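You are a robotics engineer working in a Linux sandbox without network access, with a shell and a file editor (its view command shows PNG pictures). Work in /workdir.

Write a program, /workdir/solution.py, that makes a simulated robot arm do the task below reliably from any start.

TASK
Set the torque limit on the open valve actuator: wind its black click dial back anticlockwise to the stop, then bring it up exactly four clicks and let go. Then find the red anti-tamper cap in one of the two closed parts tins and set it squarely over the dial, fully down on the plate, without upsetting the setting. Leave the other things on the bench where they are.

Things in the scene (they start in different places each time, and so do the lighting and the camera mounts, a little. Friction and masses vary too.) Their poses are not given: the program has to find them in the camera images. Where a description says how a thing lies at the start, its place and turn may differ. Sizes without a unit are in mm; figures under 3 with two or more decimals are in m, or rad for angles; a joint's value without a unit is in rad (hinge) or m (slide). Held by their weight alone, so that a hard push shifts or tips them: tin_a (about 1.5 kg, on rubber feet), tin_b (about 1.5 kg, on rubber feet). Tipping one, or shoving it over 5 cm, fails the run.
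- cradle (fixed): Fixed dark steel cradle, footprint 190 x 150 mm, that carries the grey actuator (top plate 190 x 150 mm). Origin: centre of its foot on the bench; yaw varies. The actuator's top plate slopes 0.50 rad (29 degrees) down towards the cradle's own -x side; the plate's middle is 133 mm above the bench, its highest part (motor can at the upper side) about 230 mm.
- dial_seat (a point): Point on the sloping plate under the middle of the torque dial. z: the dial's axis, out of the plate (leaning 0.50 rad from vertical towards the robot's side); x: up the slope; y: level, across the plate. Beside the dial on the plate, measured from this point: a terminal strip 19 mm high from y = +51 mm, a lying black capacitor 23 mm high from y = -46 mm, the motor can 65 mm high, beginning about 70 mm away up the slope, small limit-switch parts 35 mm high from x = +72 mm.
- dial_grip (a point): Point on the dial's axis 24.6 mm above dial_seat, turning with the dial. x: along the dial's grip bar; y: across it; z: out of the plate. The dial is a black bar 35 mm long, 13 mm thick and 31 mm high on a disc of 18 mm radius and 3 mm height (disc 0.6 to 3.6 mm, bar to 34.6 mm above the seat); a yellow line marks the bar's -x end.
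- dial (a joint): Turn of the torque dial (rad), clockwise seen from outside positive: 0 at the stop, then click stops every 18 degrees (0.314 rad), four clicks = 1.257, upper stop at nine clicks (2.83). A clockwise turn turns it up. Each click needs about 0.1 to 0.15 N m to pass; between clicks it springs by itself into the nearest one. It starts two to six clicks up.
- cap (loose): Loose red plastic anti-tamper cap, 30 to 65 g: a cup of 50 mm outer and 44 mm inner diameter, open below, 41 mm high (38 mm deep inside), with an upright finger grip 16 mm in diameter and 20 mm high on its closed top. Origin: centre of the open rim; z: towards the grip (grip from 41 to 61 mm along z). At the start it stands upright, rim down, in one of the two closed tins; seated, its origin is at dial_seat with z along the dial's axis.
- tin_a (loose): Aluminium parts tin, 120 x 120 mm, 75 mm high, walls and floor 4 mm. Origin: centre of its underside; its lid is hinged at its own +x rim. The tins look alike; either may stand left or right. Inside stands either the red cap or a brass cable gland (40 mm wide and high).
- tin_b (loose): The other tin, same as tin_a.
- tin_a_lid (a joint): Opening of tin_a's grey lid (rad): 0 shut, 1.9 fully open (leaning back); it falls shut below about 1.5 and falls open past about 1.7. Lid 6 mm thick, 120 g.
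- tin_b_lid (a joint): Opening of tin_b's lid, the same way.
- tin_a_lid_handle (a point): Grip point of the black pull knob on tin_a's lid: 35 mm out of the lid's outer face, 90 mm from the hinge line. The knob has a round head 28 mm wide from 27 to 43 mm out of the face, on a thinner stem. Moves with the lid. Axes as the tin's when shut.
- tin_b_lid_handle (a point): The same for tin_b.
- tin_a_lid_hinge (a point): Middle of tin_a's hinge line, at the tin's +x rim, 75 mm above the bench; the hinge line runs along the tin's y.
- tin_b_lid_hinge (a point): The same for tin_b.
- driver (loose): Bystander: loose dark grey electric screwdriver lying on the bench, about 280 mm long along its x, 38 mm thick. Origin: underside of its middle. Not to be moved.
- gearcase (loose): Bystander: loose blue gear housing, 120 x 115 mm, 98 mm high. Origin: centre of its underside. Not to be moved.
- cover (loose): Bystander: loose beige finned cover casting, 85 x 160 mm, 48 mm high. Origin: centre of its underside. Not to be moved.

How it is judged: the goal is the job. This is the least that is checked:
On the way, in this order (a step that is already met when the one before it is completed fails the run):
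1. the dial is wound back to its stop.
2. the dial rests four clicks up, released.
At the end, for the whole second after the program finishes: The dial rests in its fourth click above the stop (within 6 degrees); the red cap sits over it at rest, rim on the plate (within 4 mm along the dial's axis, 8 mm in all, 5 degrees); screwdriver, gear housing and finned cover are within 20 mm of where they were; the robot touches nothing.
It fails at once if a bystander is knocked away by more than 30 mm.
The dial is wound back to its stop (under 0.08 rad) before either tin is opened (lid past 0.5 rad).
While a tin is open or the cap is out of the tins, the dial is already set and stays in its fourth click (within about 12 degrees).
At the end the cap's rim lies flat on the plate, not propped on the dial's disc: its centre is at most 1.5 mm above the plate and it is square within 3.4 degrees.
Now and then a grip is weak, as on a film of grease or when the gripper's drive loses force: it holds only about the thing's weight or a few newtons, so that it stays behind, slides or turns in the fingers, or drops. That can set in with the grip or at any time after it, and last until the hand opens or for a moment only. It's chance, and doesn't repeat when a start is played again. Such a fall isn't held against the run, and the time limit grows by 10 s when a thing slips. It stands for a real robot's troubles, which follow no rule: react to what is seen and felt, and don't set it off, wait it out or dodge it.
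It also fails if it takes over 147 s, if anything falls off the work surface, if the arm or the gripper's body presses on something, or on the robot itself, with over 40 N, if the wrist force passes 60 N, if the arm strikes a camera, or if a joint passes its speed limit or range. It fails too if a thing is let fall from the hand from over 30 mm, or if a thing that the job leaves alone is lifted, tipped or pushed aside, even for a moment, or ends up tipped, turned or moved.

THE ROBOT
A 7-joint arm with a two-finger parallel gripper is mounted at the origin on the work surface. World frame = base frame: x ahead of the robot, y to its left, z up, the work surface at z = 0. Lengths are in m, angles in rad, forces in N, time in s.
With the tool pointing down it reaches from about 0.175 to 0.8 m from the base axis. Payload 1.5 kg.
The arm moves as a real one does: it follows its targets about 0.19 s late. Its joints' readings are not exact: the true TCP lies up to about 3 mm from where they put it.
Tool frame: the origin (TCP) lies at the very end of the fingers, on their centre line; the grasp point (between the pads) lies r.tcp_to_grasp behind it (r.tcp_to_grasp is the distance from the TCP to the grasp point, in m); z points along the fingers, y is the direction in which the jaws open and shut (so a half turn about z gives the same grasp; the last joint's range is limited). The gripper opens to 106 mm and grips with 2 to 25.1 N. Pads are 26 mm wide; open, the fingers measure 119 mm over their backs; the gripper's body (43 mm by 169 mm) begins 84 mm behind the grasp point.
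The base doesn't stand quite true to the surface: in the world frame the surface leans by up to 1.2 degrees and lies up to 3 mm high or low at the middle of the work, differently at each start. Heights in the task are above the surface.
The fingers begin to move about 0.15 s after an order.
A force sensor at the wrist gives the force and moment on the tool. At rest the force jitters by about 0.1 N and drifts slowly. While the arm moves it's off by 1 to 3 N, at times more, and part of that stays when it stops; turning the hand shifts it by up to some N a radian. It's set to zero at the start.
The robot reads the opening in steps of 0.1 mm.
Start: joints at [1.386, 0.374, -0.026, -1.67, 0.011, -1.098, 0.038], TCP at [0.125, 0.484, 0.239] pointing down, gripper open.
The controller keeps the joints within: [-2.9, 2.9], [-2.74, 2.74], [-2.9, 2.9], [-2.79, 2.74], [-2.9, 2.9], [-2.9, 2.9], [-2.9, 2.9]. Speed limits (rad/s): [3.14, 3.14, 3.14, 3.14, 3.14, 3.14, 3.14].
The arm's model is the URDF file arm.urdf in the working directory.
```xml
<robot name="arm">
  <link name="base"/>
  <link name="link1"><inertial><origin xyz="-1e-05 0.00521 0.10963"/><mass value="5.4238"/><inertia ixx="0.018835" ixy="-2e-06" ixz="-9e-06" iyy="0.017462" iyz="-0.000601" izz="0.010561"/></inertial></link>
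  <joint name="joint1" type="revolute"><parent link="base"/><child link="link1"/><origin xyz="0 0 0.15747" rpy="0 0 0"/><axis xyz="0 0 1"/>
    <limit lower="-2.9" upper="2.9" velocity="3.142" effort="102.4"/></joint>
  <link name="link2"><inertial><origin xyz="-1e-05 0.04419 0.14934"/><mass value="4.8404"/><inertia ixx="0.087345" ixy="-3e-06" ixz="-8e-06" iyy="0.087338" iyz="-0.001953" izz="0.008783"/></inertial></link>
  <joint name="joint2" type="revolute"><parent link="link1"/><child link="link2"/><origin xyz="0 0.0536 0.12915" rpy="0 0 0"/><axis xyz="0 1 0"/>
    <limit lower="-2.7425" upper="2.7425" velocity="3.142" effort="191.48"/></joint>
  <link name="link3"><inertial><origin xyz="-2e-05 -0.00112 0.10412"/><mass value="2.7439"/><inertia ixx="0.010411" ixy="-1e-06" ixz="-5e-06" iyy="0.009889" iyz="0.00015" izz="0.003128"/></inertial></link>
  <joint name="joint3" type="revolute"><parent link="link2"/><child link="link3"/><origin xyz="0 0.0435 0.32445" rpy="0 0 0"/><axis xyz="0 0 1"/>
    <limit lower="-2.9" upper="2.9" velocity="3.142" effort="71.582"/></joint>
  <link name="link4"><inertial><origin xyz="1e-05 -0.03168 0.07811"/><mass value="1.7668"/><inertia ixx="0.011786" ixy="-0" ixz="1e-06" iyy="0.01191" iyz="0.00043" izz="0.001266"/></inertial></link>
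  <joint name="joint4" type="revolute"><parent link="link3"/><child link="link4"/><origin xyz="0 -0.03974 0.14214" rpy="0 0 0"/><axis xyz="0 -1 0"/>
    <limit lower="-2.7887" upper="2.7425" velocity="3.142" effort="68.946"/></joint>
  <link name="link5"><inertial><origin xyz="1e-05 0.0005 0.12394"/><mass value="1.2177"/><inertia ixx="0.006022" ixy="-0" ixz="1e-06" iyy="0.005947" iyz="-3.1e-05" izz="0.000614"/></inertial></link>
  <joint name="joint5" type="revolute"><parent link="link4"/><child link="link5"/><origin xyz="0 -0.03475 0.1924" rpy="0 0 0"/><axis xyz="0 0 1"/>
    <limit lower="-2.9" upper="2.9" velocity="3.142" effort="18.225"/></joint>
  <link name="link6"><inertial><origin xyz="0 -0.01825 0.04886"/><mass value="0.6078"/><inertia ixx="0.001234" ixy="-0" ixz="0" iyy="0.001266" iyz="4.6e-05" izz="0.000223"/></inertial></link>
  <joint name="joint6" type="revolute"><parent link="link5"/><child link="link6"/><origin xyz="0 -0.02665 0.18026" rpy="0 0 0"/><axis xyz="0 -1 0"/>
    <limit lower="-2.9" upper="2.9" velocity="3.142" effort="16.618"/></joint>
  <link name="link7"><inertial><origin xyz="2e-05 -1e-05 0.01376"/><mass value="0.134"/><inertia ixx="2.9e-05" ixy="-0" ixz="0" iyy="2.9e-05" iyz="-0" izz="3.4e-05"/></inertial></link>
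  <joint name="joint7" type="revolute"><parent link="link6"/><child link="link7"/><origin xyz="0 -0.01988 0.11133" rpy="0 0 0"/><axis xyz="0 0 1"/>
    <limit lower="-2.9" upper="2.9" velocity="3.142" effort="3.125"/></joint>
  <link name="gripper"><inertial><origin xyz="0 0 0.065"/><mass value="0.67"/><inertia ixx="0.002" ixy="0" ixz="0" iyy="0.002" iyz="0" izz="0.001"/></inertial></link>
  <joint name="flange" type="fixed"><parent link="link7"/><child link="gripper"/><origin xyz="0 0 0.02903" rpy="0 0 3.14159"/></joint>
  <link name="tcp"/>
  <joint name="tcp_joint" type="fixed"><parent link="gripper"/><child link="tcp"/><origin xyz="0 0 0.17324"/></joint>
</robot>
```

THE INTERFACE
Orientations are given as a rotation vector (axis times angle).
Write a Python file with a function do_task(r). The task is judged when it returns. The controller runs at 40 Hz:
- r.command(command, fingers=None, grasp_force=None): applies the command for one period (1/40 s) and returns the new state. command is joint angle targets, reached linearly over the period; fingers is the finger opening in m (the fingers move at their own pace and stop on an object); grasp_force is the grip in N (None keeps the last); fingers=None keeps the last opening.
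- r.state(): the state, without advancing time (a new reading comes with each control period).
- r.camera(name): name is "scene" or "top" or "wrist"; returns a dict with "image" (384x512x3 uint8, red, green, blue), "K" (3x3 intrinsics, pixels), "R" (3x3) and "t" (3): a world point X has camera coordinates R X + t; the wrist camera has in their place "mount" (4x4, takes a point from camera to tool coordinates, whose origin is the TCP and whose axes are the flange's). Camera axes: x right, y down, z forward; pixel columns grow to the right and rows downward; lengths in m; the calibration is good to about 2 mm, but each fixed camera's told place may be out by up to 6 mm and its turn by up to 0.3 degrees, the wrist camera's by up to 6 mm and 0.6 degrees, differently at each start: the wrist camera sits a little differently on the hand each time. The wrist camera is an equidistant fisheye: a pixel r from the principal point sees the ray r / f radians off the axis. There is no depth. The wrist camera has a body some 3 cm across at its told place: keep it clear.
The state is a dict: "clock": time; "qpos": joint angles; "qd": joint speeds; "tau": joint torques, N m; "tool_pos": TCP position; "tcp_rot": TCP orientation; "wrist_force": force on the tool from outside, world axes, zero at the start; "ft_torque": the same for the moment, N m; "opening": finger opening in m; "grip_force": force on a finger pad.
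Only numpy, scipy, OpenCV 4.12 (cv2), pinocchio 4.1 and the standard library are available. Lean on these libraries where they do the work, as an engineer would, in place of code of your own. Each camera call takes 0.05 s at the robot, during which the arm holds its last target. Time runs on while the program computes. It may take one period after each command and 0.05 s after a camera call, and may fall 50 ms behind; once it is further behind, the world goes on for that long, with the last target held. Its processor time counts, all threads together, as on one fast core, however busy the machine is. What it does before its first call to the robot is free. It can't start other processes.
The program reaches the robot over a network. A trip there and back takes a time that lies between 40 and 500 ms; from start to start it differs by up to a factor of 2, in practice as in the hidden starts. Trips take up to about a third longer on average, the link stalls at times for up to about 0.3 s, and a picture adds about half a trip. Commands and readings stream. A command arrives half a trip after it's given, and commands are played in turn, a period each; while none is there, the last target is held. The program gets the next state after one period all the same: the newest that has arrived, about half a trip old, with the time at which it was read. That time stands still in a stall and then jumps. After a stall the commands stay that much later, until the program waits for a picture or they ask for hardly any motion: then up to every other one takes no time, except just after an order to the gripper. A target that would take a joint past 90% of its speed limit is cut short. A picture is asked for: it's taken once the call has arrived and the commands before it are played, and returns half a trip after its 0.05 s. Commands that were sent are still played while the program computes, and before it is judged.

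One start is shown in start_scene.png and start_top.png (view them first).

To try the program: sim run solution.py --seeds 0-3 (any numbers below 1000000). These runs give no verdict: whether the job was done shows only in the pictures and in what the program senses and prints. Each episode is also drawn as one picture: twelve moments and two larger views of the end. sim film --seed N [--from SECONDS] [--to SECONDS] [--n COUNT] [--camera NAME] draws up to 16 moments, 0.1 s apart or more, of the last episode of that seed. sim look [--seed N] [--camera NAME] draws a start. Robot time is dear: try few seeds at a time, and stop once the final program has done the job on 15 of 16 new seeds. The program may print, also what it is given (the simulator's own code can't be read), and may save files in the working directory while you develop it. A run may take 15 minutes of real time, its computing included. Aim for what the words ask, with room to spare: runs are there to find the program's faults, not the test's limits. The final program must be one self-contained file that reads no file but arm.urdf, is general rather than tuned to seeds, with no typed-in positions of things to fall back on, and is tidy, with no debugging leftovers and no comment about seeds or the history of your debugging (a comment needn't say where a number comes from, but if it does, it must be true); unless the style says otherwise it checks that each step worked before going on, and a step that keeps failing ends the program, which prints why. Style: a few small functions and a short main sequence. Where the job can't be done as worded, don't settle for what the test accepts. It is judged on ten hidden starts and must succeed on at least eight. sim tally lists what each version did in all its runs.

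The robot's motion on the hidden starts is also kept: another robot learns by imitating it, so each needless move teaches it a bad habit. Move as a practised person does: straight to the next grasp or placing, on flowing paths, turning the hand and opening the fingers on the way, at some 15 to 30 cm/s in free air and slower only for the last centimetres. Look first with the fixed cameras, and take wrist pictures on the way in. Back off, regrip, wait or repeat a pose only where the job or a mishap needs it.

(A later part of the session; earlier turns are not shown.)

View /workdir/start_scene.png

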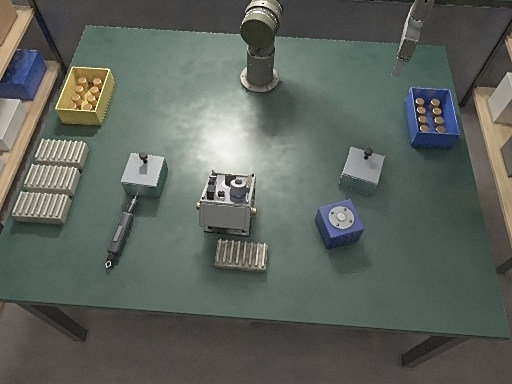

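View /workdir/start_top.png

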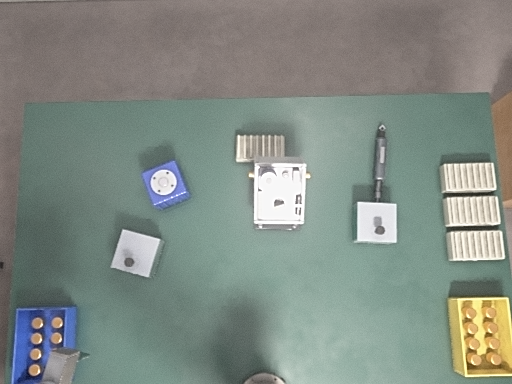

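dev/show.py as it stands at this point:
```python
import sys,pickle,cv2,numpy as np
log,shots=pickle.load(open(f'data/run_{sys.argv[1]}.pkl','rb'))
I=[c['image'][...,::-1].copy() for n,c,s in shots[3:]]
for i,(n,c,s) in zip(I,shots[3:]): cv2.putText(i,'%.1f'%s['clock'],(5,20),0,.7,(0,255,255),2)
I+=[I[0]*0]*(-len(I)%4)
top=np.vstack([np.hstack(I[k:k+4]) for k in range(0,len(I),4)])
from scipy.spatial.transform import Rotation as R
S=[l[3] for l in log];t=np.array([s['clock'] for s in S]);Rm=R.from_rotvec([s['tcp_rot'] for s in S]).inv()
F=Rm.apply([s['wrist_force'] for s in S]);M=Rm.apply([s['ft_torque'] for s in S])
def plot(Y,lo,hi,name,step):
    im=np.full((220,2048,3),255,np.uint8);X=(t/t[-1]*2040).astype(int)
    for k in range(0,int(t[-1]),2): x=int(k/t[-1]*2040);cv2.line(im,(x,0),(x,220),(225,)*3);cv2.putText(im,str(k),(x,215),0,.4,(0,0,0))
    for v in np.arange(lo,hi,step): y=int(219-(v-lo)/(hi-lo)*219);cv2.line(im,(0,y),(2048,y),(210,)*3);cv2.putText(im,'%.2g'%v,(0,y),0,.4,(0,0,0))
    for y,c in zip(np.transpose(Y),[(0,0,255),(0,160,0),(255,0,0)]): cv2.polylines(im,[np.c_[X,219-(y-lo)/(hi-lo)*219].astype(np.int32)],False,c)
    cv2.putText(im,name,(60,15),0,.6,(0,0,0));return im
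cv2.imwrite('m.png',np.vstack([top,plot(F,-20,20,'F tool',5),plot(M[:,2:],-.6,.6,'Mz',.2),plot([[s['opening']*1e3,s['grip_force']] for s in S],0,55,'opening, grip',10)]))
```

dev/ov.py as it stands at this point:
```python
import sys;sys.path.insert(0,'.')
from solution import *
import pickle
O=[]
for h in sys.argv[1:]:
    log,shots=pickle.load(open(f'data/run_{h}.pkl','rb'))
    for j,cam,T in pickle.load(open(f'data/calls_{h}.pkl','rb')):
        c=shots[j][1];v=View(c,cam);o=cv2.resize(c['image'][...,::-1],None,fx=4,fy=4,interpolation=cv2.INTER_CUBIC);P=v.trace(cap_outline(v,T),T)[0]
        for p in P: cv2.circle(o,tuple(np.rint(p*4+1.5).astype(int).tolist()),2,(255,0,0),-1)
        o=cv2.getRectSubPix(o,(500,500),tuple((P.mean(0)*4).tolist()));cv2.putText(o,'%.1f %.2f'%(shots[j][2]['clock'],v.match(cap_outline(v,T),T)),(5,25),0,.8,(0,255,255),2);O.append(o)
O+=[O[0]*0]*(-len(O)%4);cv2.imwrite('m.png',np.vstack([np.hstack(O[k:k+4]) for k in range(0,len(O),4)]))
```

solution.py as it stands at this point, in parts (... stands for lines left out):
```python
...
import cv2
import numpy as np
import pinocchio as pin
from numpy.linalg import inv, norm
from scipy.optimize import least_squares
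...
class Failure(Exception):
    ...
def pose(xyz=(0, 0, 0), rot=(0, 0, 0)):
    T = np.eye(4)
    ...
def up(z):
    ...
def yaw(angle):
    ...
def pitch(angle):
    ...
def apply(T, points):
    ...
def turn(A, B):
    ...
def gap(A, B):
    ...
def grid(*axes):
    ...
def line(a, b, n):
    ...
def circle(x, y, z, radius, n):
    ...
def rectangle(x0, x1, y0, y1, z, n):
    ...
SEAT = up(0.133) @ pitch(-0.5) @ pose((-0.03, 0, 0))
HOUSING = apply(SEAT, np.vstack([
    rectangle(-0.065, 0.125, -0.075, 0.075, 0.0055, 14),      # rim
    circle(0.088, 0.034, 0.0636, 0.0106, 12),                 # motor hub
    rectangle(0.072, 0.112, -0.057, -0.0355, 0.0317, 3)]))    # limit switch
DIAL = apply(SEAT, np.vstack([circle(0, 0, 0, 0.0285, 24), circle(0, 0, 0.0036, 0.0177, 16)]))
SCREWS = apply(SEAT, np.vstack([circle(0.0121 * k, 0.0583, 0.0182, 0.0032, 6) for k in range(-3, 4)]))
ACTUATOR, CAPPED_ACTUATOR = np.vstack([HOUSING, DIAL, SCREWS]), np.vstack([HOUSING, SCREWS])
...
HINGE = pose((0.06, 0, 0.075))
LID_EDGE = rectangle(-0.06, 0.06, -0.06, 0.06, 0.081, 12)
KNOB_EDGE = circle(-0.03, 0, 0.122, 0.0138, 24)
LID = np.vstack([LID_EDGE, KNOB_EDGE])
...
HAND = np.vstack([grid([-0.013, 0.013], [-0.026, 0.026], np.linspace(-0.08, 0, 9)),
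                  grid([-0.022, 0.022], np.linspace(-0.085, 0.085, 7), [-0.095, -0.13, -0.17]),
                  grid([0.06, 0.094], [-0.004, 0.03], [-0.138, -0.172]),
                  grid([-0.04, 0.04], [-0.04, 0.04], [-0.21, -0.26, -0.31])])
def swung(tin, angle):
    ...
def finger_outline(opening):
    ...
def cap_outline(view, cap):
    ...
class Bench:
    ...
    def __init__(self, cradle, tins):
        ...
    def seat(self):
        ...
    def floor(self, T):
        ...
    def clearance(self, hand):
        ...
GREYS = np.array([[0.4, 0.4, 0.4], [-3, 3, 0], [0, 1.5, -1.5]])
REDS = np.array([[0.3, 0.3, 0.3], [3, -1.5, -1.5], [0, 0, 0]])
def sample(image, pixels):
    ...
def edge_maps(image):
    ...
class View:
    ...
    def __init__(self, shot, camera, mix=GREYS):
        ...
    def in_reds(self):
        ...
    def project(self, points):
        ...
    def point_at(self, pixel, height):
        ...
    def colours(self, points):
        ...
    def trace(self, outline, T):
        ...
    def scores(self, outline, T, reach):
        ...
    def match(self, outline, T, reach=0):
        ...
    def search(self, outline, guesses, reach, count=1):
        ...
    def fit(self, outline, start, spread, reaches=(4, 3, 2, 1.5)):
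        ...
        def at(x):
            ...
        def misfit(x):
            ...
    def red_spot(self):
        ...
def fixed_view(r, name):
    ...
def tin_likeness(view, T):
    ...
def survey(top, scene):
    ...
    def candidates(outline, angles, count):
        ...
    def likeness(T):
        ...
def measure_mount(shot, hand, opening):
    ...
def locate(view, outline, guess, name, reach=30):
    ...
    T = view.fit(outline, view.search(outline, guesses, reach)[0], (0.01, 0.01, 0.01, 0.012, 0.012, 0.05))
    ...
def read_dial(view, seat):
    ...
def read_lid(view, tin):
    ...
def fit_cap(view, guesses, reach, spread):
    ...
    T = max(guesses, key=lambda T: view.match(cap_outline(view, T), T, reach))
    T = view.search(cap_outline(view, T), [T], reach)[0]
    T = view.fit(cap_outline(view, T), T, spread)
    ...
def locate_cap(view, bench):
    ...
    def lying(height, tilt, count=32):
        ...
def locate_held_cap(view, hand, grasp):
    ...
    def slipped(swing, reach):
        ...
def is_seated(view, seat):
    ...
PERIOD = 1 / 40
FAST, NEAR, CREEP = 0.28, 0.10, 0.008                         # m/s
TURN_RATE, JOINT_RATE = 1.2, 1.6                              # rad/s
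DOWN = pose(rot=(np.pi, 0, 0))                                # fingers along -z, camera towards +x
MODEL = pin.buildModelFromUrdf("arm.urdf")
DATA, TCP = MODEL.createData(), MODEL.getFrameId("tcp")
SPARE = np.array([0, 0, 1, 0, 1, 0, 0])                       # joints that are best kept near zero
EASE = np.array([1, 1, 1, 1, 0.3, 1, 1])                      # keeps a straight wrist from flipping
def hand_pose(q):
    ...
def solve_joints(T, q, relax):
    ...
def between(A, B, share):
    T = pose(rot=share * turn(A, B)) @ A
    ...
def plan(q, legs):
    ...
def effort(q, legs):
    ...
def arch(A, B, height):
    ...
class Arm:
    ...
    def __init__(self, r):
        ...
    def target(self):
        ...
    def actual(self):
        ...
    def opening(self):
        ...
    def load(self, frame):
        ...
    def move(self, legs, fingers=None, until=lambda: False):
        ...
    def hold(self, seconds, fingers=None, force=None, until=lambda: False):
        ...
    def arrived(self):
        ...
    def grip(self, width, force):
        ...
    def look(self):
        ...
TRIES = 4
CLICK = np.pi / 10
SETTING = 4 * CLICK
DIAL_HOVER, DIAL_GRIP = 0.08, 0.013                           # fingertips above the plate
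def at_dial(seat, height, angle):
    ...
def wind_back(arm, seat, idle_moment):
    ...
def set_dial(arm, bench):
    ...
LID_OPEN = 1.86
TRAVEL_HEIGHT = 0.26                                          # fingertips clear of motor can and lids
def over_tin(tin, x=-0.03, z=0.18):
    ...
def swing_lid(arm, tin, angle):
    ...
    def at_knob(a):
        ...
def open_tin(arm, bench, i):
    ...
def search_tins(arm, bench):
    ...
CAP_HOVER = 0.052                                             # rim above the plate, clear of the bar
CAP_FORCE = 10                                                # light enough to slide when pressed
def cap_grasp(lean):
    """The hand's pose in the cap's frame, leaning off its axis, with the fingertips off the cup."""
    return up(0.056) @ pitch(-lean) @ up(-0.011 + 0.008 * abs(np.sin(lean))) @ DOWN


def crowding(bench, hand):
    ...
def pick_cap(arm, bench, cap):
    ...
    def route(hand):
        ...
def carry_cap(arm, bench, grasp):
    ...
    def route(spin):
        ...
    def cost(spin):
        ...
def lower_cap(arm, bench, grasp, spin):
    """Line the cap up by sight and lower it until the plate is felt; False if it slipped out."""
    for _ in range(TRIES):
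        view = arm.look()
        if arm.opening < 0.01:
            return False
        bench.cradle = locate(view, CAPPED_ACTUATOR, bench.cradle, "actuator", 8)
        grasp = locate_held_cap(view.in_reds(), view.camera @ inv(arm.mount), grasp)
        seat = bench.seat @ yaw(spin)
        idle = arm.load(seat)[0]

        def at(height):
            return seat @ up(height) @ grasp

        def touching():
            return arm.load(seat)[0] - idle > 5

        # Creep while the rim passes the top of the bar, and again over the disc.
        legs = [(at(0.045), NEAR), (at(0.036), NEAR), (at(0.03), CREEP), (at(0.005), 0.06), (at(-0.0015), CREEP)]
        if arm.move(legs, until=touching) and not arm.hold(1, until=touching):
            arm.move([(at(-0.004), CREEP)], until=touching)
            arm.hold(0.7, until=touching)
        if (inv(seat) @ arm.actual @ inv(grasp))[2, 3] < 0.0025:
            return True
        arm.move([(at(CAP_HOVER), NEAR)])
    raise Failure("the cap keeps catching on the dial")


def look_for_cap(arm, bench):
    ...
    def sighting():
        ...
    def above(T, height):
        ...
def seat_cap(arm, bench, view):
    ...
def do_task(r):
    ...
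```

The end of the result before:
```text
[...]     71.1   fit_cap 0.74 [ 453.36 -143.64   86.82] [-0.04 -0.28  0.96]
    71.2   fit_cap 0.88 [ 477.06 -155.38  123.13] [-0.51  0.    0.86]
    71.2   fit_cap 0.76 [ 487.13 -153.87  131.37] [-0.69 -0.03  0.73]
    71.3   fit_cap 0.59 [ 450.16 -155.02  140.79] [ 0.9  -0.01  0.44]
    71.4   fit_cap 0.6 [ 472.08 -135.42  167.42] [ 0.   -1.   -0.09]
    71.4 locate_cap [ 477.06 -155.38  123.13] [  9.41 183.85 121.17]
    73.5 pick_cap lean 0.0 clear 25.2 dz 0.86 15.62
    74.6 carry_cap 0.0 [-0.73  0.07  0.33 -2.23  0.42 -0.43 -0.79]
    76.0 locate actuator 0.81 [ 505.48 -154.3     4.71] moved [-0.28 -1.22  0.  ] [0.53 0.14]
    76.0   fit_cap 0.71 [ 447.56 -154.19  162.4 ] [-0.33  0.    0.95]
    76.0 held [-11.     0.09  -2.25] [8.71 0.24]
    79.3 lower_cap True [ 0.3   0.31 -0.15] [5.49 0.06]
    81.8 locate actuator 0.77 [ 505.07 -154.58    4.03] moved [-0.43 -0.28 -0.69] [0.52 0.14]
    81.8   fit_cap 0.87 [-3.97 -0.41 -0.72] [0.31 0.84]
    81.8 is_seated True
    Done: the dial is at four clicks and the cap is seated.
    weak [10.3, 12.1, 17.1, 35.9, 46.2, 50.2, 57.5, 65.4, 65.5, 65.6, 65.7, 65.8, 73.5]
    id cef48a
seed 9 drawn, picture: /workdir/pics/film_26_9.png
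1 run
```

```bash
cd /workdir; python3 dev/show.py cef48a; python3 -c "
import cv2;i=cv2.imread('m.png');cv2.imwrite('ma.png',i[-660:])"; python3 dev/ov.py cef48a
```

View /workdir/m.png

View /workdir/ma.png

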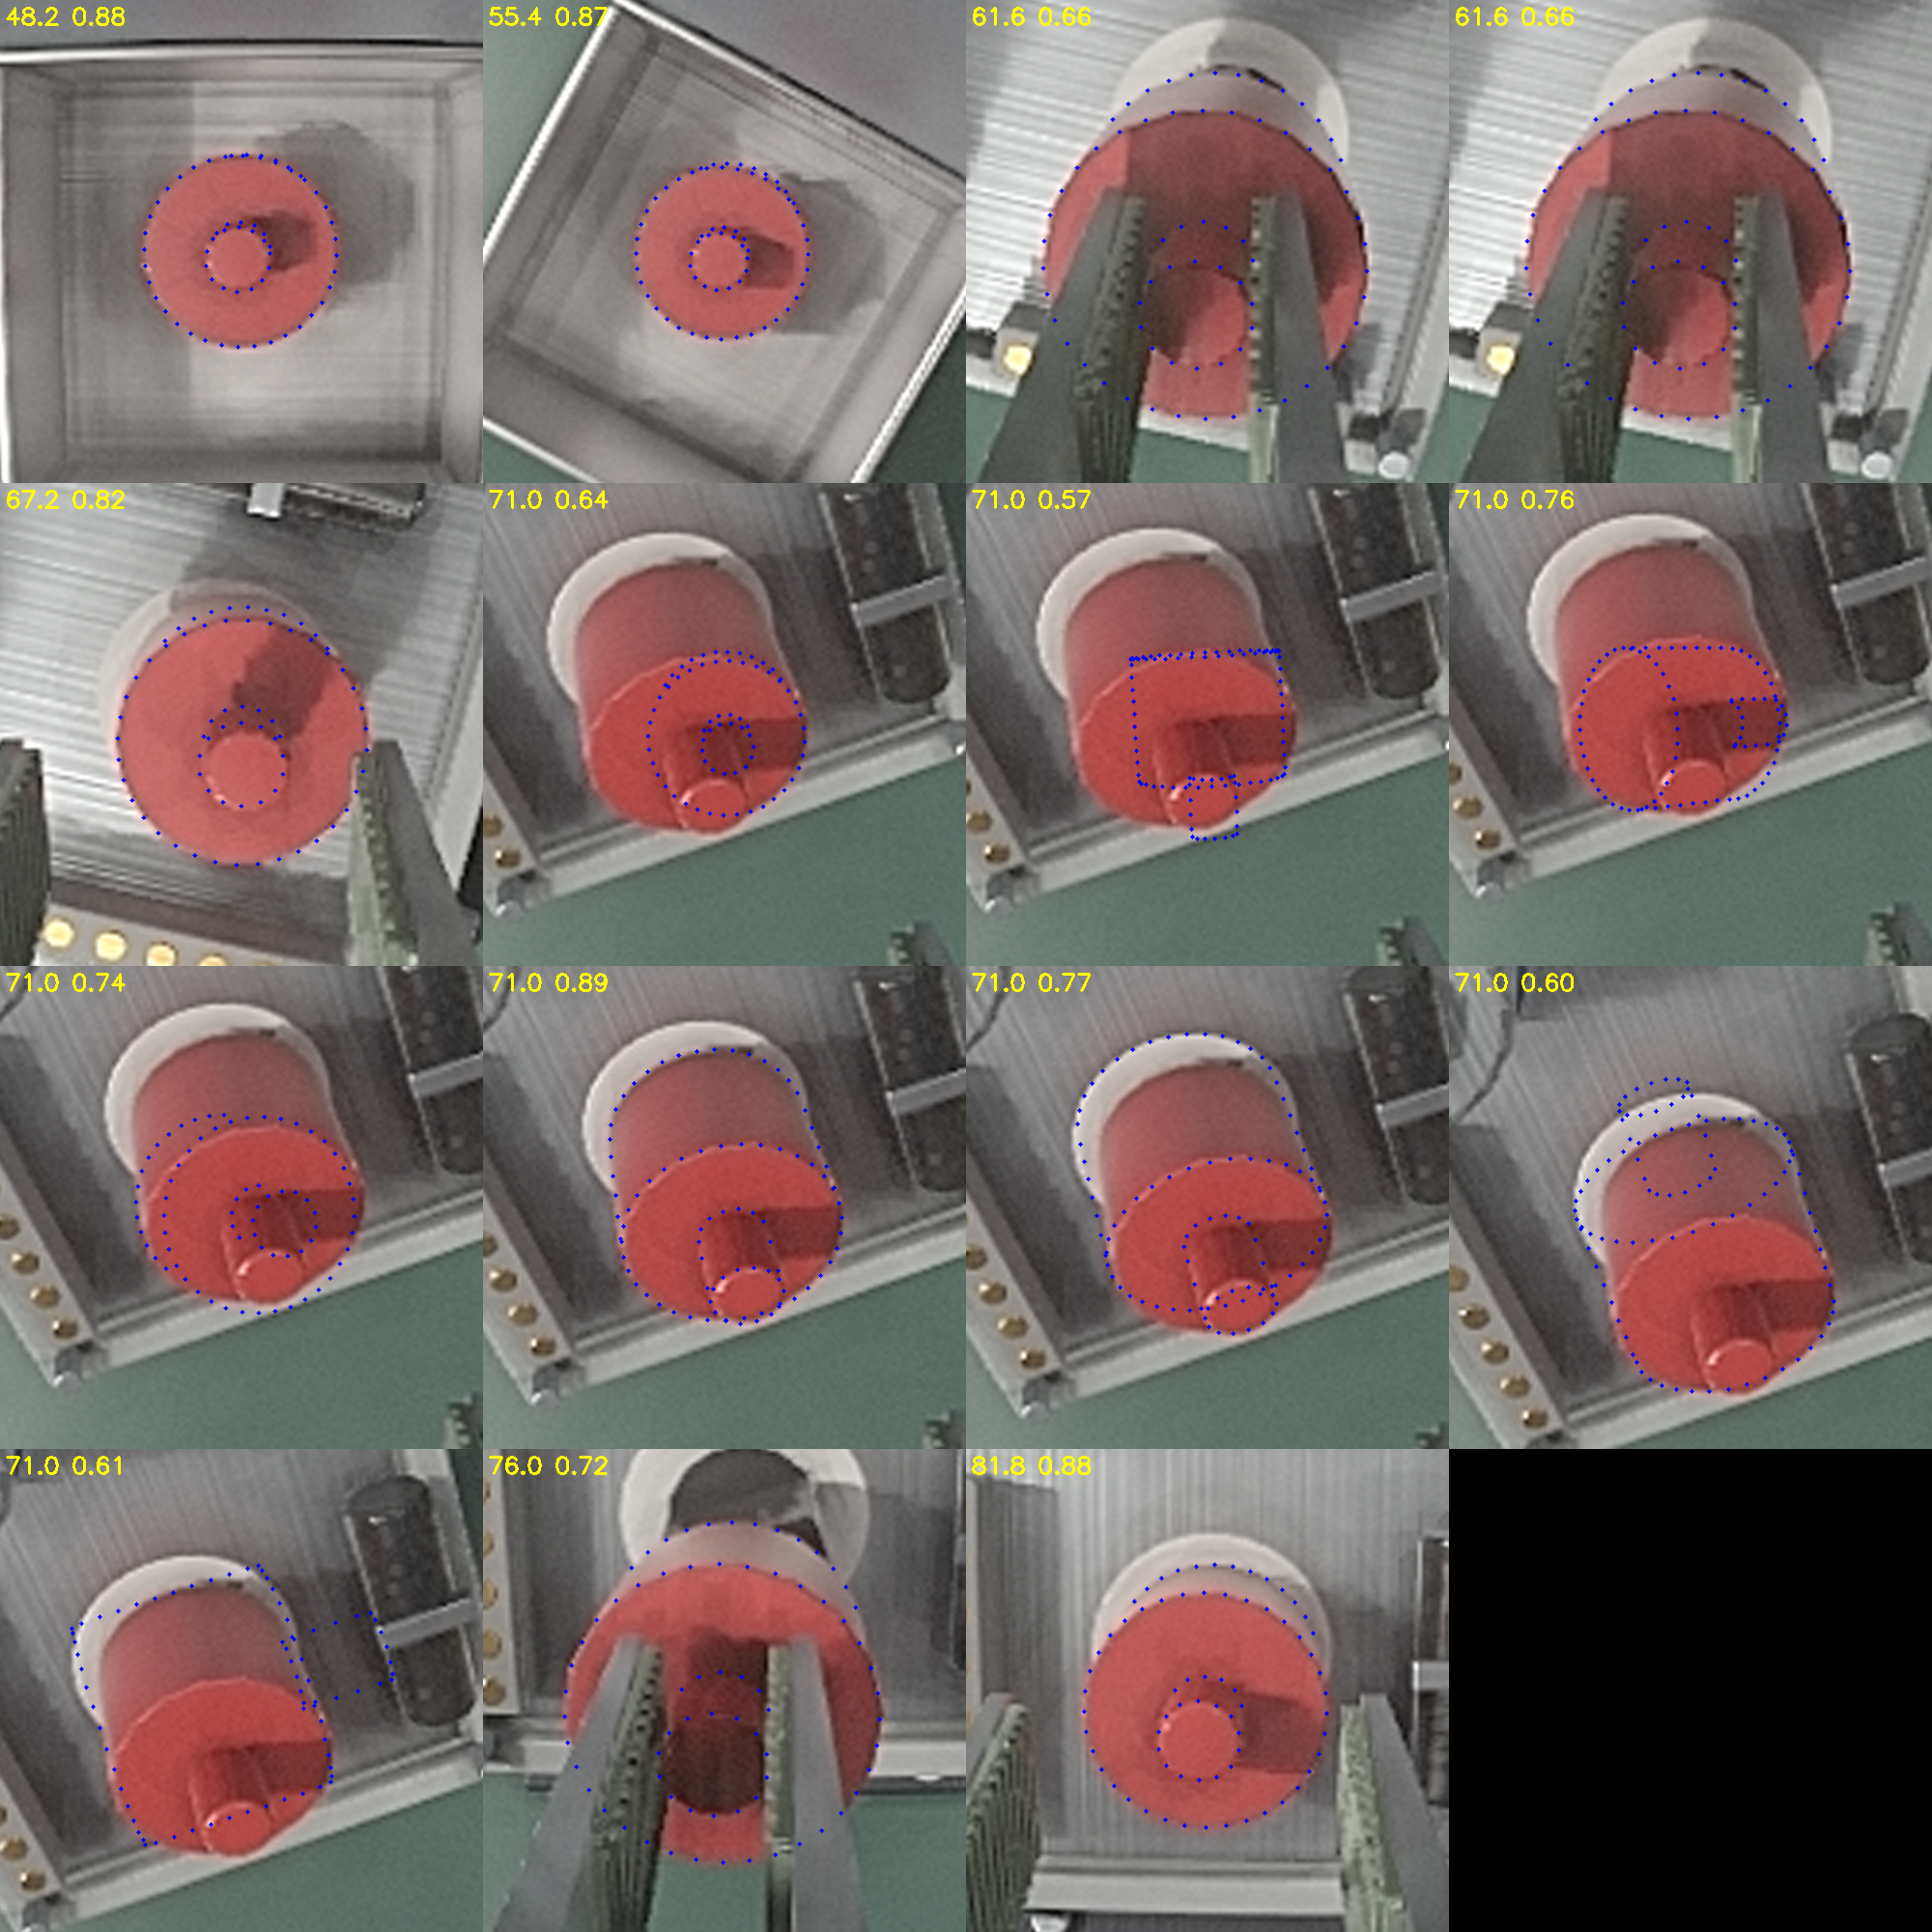

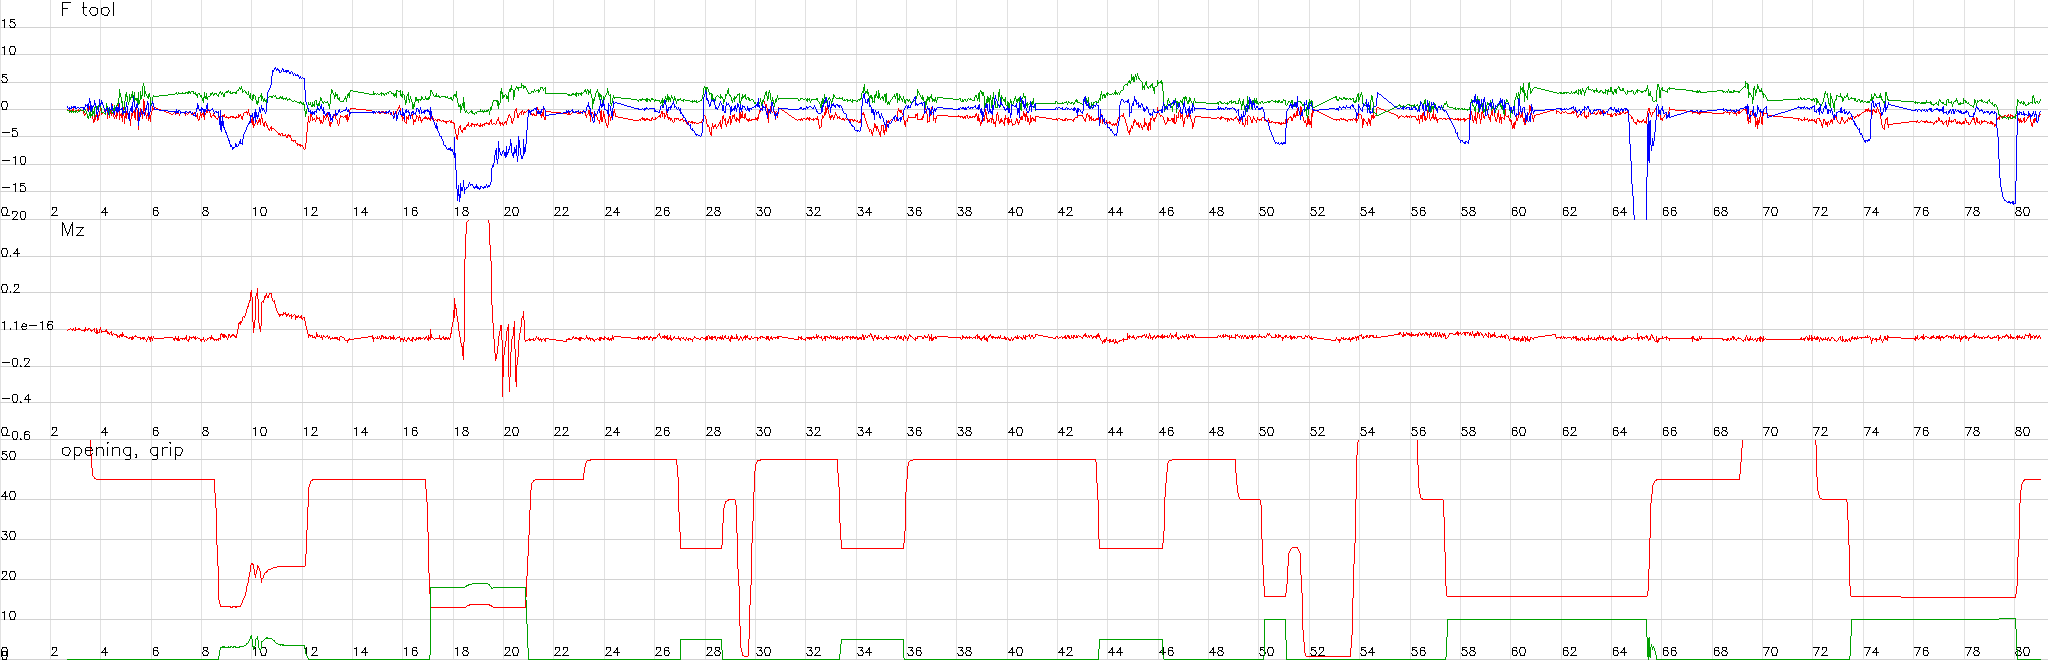

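```bash
cd /workdir; sed -i 's/return up(0.056) @ pitch(-lean) @ up(-0.011 + 0.008 \* abs(np.sin(lean))) @ DOWN/return up(0.057) @ pitch(-lean) @ up(-0.0095 + 0.008 * abs(np.sin(lean))) @ DOWN/; s/(at(-0.0015), CREEP)/(at(-0.001), CREEP)/; s/at(-0.004)/at(-0.0035)/' solution.py
cat > dev/fault2.py <<'E'

def set_dial(arm, bench):
    arm.move([(at_dial(bench.seat, DIAL_HOVER, SETTING), FAST)], fingers=0.045)
    bench.cradle = locate(arm.look(), ACTUATOR, bench.cradle, "actuator")
_carry = carry_cap; N = [0]
def carry_cap(arm, bench, grasp):
    N[0] += 1
    if N[0] <= 2:
        rng = np.random.default_rng(int(abs(bench.cradle[0, 3]) * 1e6) + N[0]); at = int(rng.uniform(25, 95)); n = [0]; DEBUG('FAULT drop at', at)
        def hook(q, f, g):
            n[0] += 1
            if n[0] == at: return 0.019, g
            if n[0] == at + 8: REC.hook = None; return 0, g
            return f, g
        REC.hook = hook
    return _carry(arm, bench, grasp)
E
cat solution.py dev/wrap.py dev/fault2.py > try.py; sim run try.py --seeds 1,2,4,5 | grep -v "locate tin\|read_lid\|weak"
```

```text
seed 1: ran (24.37 s, 0.87 s of it while the program computed)
  peaks (forces smoothed over 0.04 s; joint_speed as a share of its limit): {'wrist_N': 5.13, 'joint_speed': 0.39}
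  printed:
    6.2 locate actuator 0.72 [520.4  -22.79   3.73] moved [ 4.1  -8.96  4.09] [ 0.79 -0.09]
    15.4   fit_cap 0.92 [ 1.42 -0.52  0.2 ] [0. 0.]
    15.4 locate_cap [494.01 259.48   4.26] [1.31 8.16 4.2 ]
    17.3 pick_cap lean 0.08 clear 17.89 dz 0.69 15.62
    17.3 FAULT drop at 51
    19.5 carry_cap None [ 0.4   0.13 -0.31 -2.25 -0.21 -0.25 -0.41]
    22.8   fit_cap 0.64 [ 2.11  1.51 -0.37] [0. 0.]
    22.8   fit_cap 0.9 [637.93 110.    26.34] [-0.76 -0.65  0.02]
    22.8   fit_cap 0.66 [628.51 100.68  46.33] [-0.6  -0.48 -0.64]
    22.8 locate_cap [637.93 110.    26.34] [ 110.58 -168.16   27.01]
    Stopped: the cap lies so that its grip cannot be reached.
    id 360e70
seed 2: ran (46.69 s, 1.14 s of it while the program computed)
  peaks (forces smoothed over 0.04 s; joint_speed as a share of its limit): {'wrist_N': 19.74, 'joint_speed': 0.38}
  printed:
    5.6 locate actuator 0.75 [595.13   4.49   1.6 ] moved [-6.56  0.07  1.47] [-0.16 -1.02]
    23.6   fit_cap 0.9 [ 1.33  0.71 -0.67] [0. 0.]
    23.6 locate_cap [ 498.67 -261.52   -1.93] [-12.49  -5.49   3.4 ]
    25.3 pick_cap lean 0.0 clear 16.46 dz 0.59 15.62
    25.3 FAULT drop at 56
    26.2 carry_cap None [-0.43  0.51  0.01 -1.58  0.01 -1.03 -1.05]
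    29.6   fit_cap 0.92 [ 0.68 -0.61 -0.37] [0. 0.]
    29.6 locate_cap [ 497.2  -259.33   -1.63] [-12.46  -2.86   3.67]
    31.6 pick_cap lean 0.08 clear 14.07 dz 0.41 15.62
    31.6 FAULT drop at 93
    32.5 carry_cap None [-0.42  0.47 -0.   -1.67  0.01 -0.9   0.05]
    35.2   fit_cap 0.91 [ 1.09 -0.5  -0.29] [0. 0.]
    35.2 locate_cap [ 495.62 -258.23   -1.55] [-13.12  -1.05   3.72]
    37.1 pick_cap lean 0.08 clear 13.41 dz 0.7 15.49
    39.5 carry_cap 5.8343863566667595 [-0.02  0.19  0.05 -2.19  0.04 -0.18  0.36]
    40.5 locate actuator 0.75 [594.98   4.96   0.07] moved [-0.45  0.63 -1.59] [-0.31 -0.96]
    40.5   fit_cap 0.78 [542.58  -3.29 168.42] [-0.47 -0.07  0.88]
    40.5 held [-0.41  0.37  2.09] [ 0.5  -0.24]
    43.1 lower_cap True [ 0.3  -0.08  2.04] [ 7.33 -0.01]
    45.1 locate actuator 0.75 [594.88   4.41   1.59] moved [-0.14 -0.5   1.5 ] [-0.33 -0.93]
    45.1   fit_cap 0.88 [-3.83  0.27 -0.28] [0.42 0.58]
    45.1 is_seated True
    Done: the dial is at four clicks and the cap is seated.
    id 1c722a
seed 4: ran (43.84 s, 1.15 s of it while the program computed)
  peaks (forces smoothed over 0.04 s; joint_speed as a share of its limit): {'wrist_N': 12.58, 'joint_speed': 0.49}
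  printed:
    5.9 locate actuator 0.64 [457.68 -56.63   6.64] moved [ 5.13 -0.05  6.92] [0.67 0.03]
    14.5   fit_cap 0.9 [ 2.04 -0.65 -0.19] [0. 0.]
    14.5 locate_cap [ 428.63 -264.21    8.86] [-9.41 10.19  3.78]
    16.3 pick_cap lean 0.0 clear 15.58 dz 0.5 15.62
    16.3 FAULT drop at 28
    17.9 carry_cap None [-0.52  0.03  0.06 -1.96  0.29 -0.94 -0.56]
    21.0   fit_cap 0.88 [ 0.87 -0.68  0.01] [0. 0.]
    21.0 locate_cap [ 462.48 -289.1     9.05] [ 20.95 -18.85   4.11]
    23.2 pick_cap lean 0.08 clear 9.64 dz 0.74 15.62
    23.2 FAULT drop at 35
    25.0 carry_cap None [-0.5  -0.05  0.06 -2.13  0.46 -0.74 -0.26]
    28.1   fit_cap 0.89 [ 1.3  -1.41  0.05] [0. 0.]
    28.1 locate_cap [ 425.06 -251.97    9.09] [-11.38  22.79   4.06]
    30.3 pick_cap lean 0.16 clear 12.69 dz 0.74 15.49
    32.4 carry_cap 4.039190554615448 [-0.18  0.01 -0.03 -2.28  0.19 -0.47  1.59]
    33.6 locate actuator 0.63 [459.84 -54.74   7.38] moved [0.3  2.1  0.38] [-0.22  0.11]
    33.6   fit_cap 0.67 [412.43 -66.95 174.09] [-0.48 -0.27  0.84]
    33.6 held [-6.28  0.15  0.72] [ 7.55 -0.18]
    37.0 locate actuator 0.68 [459.22 -54.97   7.57] moved [0.29 0.24 0.41] [0.22 0.34]
    37.0   fit_cap 0.7 [408.   -73.71 171.14] [-0.42 -0.06  0.9 ]
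    37.0 held [ 3.88 -0.8   1.41] [-5.48  0.41]
    40.2 lower_cap True [-0.4  -0.03 -0.14] [ 6.79 -0.12]
    42.3 locate actuator 0.7 [458.92 -54.95   7.92] moved [-0.15 -0.71  0.33] [0.27 0.04]
    42.3   fit_cap 0.95 [-3.6   0.83  0.11] [ 0.19 -0.61]
    42.3 is_seated True
    Done: the dial is at four clicks and the cap is seated.
    id f9c0ac
seed 5: ran (53.02 s, 1.14 s of it while the program computed)
  peaks (forces smoothed over 0.04 s; joint_speed as a share of its limit): {'wrist_N': 6.29, 'joint_speed': 0.51}
  printed:
    7.0 locate actuator 0.68 [480.33  78.84   1.99] moved [1.11 1.16 2.11] [-0.02 -1.08]
    16.4   fit_cap 0.9 [ 1.27 -0.87  0.27] [0. 0.]
    16.4 locate_cap [593.89 270.93   5.63] [-1.33 -1.19  4.29]
    18.4 pick_cap lean 0.08 clear 17.72 dz 0.95 15.62
    18.4 FAULT drop at 82
    20.9 carry_cap 1.3463968515384828 [ 1.16  0.27 -0.71 -2.27 -0.48 -0.27 -0.11]
    22.2 lower_cap False  [-0.39  0.03]
    28.5   fit_cap 0.63 [-1.14 -0.55  0.16] [0. 0.]
    28.6   fit_cap 0.92 [-58.03 225.96  28.49] [0.71 0.7  0.01]
    28.6   fit_cap 0.64 [-49.7  235.39  47.51] [ 0.55  0.51 -0.67]
    28.6 locate_cap [-58.03 225.96  28.49] [-618.42 -215.45   33.3 ]
    31.2 pick_cap lean 0.95 clear 14.11 dz -0.4 15.37
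    31.2 FAULT drop at 62
    33.9 carry_cap None [ 0.42  0.2  -0.04 -1.8   0.16 -1.46 -1.99]
    38.2   fit_cap 0.67 [1.53 2.32 0.22] [0. 0.]
    38.3   fit_cap 0.91 [207.51 385.62  29.67] [-0.58 -0.82  0.01]
    38.3   fit_cap 0.65 [199.72 374.07  45.81] [-0.46 -0.62 -0.63]
    38.3 locate_cap [207.51 385.62  29.67] [-404.12    8.33   30.65]
    41.1 pick_cap lean -0.95 clear 17.25 dz 0.1 15.37
    44.1 carry_cap 1.3463968515384828 [ 1.    0.84 -0.53 -1.59 -0.29 -1.42 -0.14]
    45.4 locate actuator 0.73 [480.85  77.73   1.33] moved [ 0.22 -0.37 -0.76] [-0.15 -0.71]
    45.5   fit_cap 0.79 [419.28  74.96 166.76] [-0.32  0.34  0.89]
    45.5 held [-20.58   0.53   3.7 ] [14.11 -0.29]
    48.9 lower_cap True [ 0.11 -0.49 -0.31] [ 2.93 -0.29]
    51.4 locate actuator 0.82 [480.59  79.86   1.91] moved [-0.27  1.31  0.62] [-0.14 -1.05]
    51.4   fit_cap 0.85 [-3.62  0.44 -0.05] [0.53 0.7 ]
    51.4 is_seated True
    Done: the dial is at four clicks and the cap is seated.
    id a7cf47
seed 1 drawn, picture: /workdir/pics/film_30_1.png
seed 2 drawn, picture: /workdir/pics/film_30_2.png
seed 4 drawn, picture: /workdir/pics/film_30_4.png
seed 5 drawn, picture: /workdir/pics/film_30_5.png
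4 run
```

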